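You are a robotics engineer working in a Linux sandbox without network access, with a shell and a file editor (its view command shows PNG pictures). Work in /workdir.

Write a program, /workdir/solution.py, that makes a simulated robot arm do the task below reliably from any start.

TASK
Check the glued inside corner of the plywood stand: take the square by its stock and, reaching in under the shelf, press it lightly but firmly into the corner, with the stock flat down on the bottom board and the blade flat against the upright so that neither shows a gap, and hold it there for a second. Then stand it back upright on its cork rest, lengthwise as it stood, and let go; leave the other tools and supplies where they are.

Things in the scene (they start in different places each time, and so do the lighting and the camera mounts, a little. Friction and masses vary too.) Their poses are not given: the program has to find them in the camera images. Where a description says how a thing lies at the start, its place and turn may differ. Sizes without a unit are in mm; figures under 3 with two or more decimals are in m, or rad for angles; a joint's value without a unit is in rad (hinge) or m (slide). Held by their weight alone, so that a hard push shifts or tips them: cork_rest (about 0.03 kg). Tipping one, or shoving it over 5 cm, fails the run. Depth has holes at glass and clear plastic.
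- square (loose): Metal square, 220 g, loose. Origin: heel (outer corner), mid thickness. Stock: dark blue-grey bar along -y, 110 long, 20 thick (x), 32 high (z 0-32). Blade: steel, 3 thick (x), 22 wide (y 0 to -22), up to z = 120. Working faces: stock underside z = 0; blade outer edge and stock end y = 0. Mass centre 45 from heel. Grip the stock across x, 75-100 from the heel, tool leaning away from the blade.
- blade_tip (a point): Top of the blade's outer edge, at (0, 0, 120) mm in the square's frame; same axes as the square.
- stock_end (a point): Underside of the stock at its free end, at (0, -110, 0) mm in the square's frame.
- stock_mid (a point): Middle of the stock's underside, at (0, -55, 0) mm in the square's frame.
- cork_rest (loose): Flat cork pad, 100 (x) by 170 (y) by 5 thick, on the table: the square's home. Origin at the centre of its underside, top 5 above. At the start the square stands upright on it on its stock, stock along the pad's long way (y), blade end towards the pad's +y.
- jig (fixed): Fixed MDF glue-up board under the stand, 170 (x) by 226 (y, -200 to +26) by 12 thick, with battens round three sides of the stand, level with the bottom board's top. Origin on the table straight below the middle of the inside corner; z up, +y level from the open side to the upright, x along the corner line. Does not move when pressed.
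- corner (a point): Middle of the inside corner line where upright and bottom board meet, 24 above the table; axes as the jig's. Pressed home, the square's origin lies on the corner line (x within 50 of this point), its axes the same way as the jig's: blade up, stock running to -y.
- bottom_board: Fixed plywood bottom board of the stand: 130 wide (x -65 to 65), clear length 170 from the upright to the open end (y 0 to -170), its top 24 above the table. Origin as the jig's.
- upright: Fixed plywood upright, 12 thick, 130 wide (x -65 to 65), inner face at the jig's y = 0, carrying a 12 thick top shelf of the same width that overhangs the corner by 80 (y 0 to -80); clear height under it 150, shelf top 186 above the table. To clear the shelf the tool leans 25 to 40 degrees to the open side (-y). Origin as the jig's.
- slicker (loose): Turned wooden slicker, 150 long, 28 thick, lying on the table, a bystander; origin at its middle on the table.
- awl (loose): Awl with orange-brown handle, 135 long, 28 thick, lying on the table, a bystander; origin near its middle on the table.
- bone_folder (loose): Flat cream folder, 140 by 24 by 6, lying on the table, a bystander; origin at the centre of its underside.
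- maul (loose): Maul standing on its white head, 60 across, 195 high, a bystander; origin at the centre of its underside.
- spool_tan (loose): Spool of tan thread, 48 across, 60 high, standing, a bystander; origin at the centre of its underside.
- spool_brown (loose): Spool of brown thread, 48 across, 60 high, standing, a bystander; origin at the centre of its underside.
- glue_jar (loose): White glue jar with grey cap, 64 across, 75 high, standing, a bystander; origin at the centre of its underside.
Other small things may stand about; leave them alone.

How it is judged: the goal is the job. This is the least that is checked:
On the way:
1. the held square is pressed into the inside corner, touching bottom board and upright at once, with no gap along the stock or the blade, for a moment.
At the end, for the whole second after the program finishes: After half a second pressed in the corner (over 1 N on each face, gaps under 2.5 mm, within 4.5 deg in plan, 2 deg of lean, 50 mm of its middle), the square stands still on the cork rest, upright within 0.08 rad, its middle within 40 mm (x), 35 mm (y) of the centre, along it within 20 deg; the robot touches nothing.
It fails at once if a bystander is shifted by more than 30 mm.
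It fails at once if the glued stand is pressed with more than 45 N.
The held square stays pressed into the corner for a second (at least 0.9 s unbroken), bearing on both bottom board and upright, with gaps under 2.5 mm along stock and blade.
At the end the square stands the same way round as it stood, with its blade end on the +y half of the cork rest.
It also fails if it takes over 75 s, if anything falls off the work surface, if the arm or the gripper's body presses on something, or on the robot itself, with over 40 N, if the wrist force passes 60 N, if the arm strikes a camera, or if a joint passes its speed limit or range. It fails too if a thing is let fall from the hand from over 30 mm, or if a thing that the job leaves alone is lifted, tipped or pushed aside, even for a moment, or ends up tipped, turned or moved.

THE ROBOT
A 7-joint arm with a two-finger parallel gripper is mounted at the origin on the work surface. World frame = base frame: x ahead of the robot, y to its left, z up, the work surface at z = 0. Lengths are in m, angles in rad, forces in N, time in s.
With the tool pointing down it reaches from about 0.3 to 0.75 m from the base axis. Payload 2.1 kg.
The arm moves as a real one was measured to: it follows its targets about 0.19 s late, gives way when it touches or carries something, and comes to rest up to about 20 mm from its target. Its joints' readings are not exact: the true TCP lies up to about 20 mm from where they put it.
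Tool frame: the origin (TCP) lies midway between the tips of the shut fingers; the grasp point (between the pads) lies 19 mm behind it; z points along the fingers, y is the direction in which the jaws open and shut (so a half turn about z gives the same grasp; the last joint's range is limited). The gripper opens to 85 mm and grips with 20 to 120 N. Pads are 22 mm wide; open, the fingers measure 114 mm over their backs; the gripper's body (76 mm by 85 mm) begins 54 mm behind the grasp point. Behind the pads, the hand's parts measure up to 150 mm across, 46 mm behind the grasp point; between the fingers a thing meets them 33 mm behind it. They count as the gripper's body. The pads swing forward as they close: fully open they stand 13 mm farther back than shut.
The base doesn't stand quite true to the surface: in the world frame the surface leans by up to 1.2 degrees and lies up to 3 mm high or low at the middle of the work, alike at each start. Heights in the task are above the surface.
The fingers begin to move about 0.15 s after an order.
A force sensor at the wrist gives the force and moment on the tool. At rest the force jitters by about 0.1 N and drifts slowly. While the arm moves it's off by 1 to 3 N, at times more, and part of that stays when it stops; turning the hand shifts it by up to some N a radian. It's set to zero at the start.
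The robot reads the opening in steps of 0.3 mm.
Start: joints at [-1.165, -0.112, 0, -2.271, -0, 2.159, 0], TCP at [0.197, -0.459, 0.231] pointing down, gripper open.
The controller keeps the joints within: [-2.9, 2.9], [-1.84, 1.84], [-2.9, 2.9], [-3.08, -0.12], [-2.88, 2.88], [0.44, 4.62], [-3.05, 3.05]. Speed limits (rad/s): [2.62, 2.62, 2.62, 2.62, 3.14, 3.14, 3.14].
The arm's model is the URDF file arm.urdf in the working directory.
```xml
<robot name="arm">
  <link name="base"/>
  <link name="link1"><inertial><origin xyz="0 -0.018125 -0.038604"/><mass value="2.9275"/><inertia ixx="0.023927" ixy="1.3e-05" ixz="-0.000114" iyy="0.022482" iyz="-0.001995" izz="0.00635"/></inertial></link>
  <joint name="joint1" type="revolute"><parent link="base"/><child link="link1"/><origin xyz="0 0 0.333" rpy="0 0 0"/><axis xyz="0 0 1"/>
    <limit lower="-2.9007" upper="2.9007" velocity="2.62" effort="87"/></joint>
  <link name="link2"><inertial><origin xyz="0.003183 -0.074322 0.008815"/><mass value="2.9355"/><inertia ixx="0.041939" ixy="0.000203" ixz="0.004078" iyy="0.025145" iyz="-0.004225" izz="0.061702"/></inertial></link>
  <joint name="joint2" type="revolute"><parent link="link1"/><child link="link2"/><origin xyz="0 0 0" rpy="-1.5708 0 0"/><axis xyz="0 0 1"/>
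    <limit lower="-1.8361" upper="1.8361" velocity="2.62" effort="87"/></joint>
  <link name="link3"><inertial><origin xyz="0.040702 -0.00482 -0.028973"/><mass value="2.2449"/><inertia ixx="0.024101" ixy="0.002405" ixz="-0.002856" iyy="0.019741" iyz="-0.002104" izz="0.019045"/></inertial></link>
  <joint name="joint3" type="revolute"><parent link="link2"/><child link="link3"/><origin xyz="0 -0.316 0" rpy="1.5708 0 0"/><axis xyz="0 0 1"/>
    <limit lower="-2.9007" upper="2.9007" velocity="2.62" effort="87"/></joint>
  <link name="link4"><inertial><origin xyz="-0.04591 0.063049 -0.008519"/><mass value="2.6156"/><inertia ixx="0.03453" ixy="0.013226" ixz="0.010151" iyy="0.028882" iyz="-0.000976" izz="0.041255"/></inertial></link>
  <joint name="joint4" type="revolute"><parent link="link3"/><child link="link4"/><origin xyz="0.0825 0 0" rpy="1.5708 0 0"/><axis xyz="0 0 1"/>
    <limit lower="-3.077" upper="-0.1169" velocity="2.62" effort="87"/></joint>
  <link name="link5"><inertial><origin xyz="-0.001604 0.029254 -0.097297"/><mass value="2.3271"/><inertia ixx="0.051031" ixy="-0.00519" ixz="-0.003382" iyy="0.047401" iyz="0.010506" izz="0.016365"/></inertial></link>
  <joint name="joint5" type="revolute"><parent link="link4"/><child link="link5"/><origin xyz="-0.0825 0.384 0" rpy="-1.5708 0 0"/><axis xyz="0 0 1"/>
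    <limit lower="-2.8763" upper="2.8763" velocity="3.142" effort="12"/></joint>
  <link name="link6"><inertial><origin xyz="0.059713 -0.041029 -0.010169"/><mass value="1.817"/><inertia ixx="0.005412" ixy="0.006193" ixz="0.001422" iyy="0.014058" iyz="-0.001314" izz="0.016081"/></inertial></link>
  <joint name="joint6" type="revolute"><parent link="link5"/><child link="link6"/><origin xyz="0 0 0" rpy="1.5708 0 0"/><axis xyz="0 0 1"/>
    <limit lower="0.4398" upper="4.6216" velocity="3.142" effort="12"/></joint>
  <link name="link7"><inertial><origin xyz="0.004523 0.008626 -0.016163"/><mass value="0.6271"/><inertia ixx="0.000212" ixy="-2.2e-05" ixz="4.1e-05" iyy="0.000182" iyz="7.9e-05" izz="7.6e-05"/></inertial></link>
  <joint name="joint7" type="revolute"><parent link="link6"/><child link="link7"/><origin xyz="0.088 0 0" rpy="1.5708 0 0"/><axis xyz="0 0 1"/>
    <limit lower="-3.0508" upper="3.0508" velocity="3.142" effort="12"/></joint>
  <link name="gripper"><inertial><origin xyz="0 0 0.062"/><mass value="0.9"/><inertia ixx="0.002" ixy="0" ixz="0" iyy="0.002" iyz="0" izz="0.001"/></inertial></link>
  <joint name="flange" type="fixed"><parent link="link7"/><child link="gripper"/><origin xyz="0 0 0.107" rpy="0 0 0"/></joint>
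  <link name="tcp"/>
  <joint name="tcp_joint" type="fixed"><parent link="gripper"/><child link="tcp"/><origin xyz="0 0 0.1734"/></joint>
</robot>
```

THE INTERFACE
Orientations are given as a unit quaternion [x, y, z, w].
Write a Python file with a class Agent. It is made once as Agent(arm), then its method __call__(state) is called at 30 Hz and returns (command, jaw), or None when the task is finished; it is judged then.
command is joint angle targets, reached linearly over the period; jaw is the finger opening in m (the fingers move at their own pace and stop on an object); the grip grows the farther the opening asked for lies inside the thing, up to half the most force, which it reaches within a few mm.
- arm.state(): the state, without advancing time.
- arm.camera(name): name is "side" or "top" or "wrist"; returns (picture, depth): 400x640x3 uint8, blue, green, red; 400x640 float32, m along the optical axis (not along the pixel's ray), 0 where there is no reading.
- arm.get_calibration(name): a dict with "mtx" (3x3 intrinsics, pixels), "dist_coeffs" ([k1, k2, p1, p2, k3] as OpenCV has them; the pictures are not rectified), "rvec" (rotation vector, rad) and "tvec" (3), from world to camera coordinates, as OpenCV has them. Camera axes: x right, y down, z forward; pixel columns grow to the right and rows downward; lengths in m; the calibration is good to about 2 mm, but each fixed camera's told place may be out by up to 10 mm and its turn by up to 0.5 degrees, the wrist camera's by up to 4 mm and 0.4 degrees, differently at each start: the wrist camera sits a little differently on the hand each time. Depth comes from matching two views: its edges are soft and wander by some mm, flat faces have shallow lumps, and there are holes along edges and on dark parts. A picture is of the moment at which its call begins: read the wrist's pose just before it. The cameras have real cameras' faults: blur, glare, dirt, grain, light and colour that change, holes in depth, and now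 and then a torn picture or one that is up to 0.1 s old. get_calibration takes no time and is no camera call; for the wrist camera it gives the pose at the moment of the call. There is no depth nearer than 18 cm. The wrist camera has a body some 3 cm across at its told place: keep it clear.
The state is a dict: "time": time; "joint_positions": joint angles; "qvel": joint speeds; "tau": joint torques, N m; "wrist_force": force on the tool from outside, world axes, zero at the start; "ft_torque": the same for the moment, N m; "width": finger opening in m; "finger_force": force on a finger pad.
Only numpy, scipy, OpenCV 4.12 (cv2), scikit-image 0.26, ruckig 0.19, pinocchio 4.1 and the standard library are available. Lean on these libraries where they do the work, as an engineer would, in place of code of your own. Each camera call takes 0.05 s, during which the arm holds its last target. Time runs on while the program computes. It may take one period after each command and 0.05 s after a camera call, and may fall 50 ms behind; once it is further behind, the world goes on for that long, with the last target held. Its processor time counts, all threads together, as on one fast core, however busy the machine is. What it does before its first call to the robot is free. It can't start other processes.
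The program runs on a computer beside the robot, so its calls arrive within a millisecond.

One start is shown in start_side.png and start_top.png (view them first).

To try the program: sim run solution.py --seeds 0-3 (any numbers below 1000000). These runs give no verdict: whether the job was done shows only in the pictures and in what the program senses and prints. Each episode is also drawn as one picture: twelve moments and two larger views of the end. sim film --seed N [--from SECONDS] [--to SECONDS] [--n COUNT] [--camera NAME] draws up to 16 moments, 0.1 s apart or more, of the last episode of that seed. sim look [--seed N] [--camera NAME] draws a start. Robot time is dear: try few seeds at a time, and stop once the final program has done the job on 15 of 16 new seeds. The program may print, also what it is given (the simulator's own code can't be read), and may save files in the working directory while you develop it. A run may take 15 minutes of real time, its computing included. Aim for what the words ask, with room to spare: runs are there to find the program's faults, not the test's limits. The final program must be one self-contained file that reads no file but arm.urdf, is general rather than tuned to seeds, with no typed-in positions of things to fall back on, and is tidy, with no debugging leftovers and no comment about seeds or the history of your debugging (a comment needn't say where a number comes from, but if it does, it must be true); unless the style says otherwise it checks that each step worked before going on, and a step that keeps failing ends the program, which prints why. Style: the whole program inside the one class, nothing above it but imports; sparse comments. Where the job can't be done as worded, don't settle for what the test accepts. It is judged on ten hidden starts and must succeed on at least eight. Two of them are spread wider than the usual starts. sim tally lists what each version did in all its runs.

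View /workdir/start_side.png

View /workdir/start_top.png

```bash
cd /workdir; ls -la; sim --help; sim run --help; sim look --help; sim film --help; nproc; which python python3; python3 -c "import cv2, pinocchio, scipy; print(scipy.__version__)"; python3 -c "import matplotlib"
```

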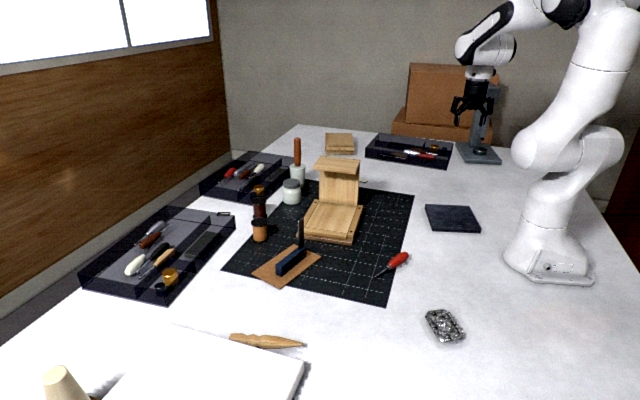

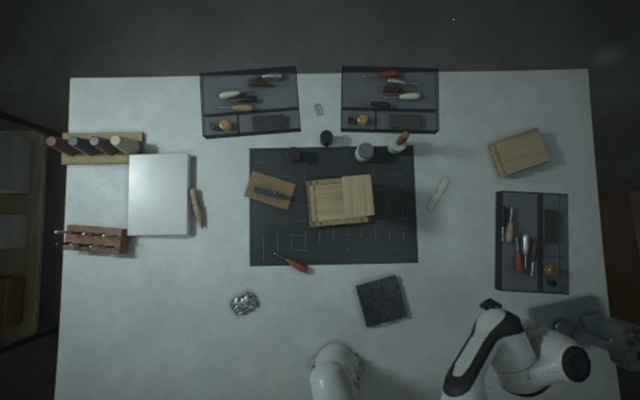

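```text
total 596
drwxr-xr-x  3 agent agent   4096 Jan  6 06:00 .
drwxr-xr-x 23 root  root    4096 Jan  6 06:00 ..
-rw-r--r--  1 agent agent   3548 Jan  1  1970 arm.urdf
drwxr-xr-x  2 agent agent   4096 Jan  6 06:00 pics
-rw-r--r--  1 agent agent 344222 Jan  1  1970 start_side.png
-rw-r--r--  1 agent agent 245045 Jan  1  1970 start_top.png
usage: sim [-h] {run,look,film,tally} ...

positional arguments:
  {run,look,film,tally}

options:
  -h, --help            show this help message and exit
usage: sim run [-h] [--seeds SEEDS] [--film] program

positional arguments:
  program

options:
  -h, --help     show this help message and exit
  --seeds SEEDS
  --film
usage: sim look [-h] [--seed SEED] [--camera CAMERA]

options:
  -h, --help       show this help message and exit
  --seed SEED
  --camera CAMERA
usage: sim film [-h] [--seed SEED] [--from START] [--to STOP] [--n N]
                [--camera CAMERA]

options:
  -h, --help       show this help message and exit
  --seed SEED
  --from START
  --to STOP
  --n N
  --camera CAMERA
4
/bin/python
/bin/python3
1.16.1
Traceback (most recent call last):
  File "<string>", line 1, in <module>
    import matplotlib
ModuleNotFoundError: No module named 'matplotlib'
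```

```bash
cd /workdir; for s in 0 1 2 3 4 5 6 7 8 9 10 11; do sim look --seed $s --camera top; done; sim look --seed 0 --camera wrist; ls pics; sim tally
```

```text
picture: /workdir/pics/look_1.png
picture: /workdir/pics/look_2.png
picture: /workdir/pics/look_3.png
picture: /workdir/pics/look_4.png
picture: /workdir/pics/look_5.png
picture: /workdir/pics/look_6.png
picture: /workdir/pics/look_7.png
picture: /workdir/pics/look_8.png
picture: /workdir/pics/look_9.png
picture: /workdir/pics/look_10.png
picture: /workdir/pics/look_11.png
picture: /workdir/pics/look_12.png
picture: /workdir/pics/look_13.png
look_1.png
look_10.png
look_11.png
look_12.png
look_13.png
look_2.png
look_3.png
look_4.png
look_5.png
look_6.png
look_7.png
look_8.png
look_9.png
no runs yet
```

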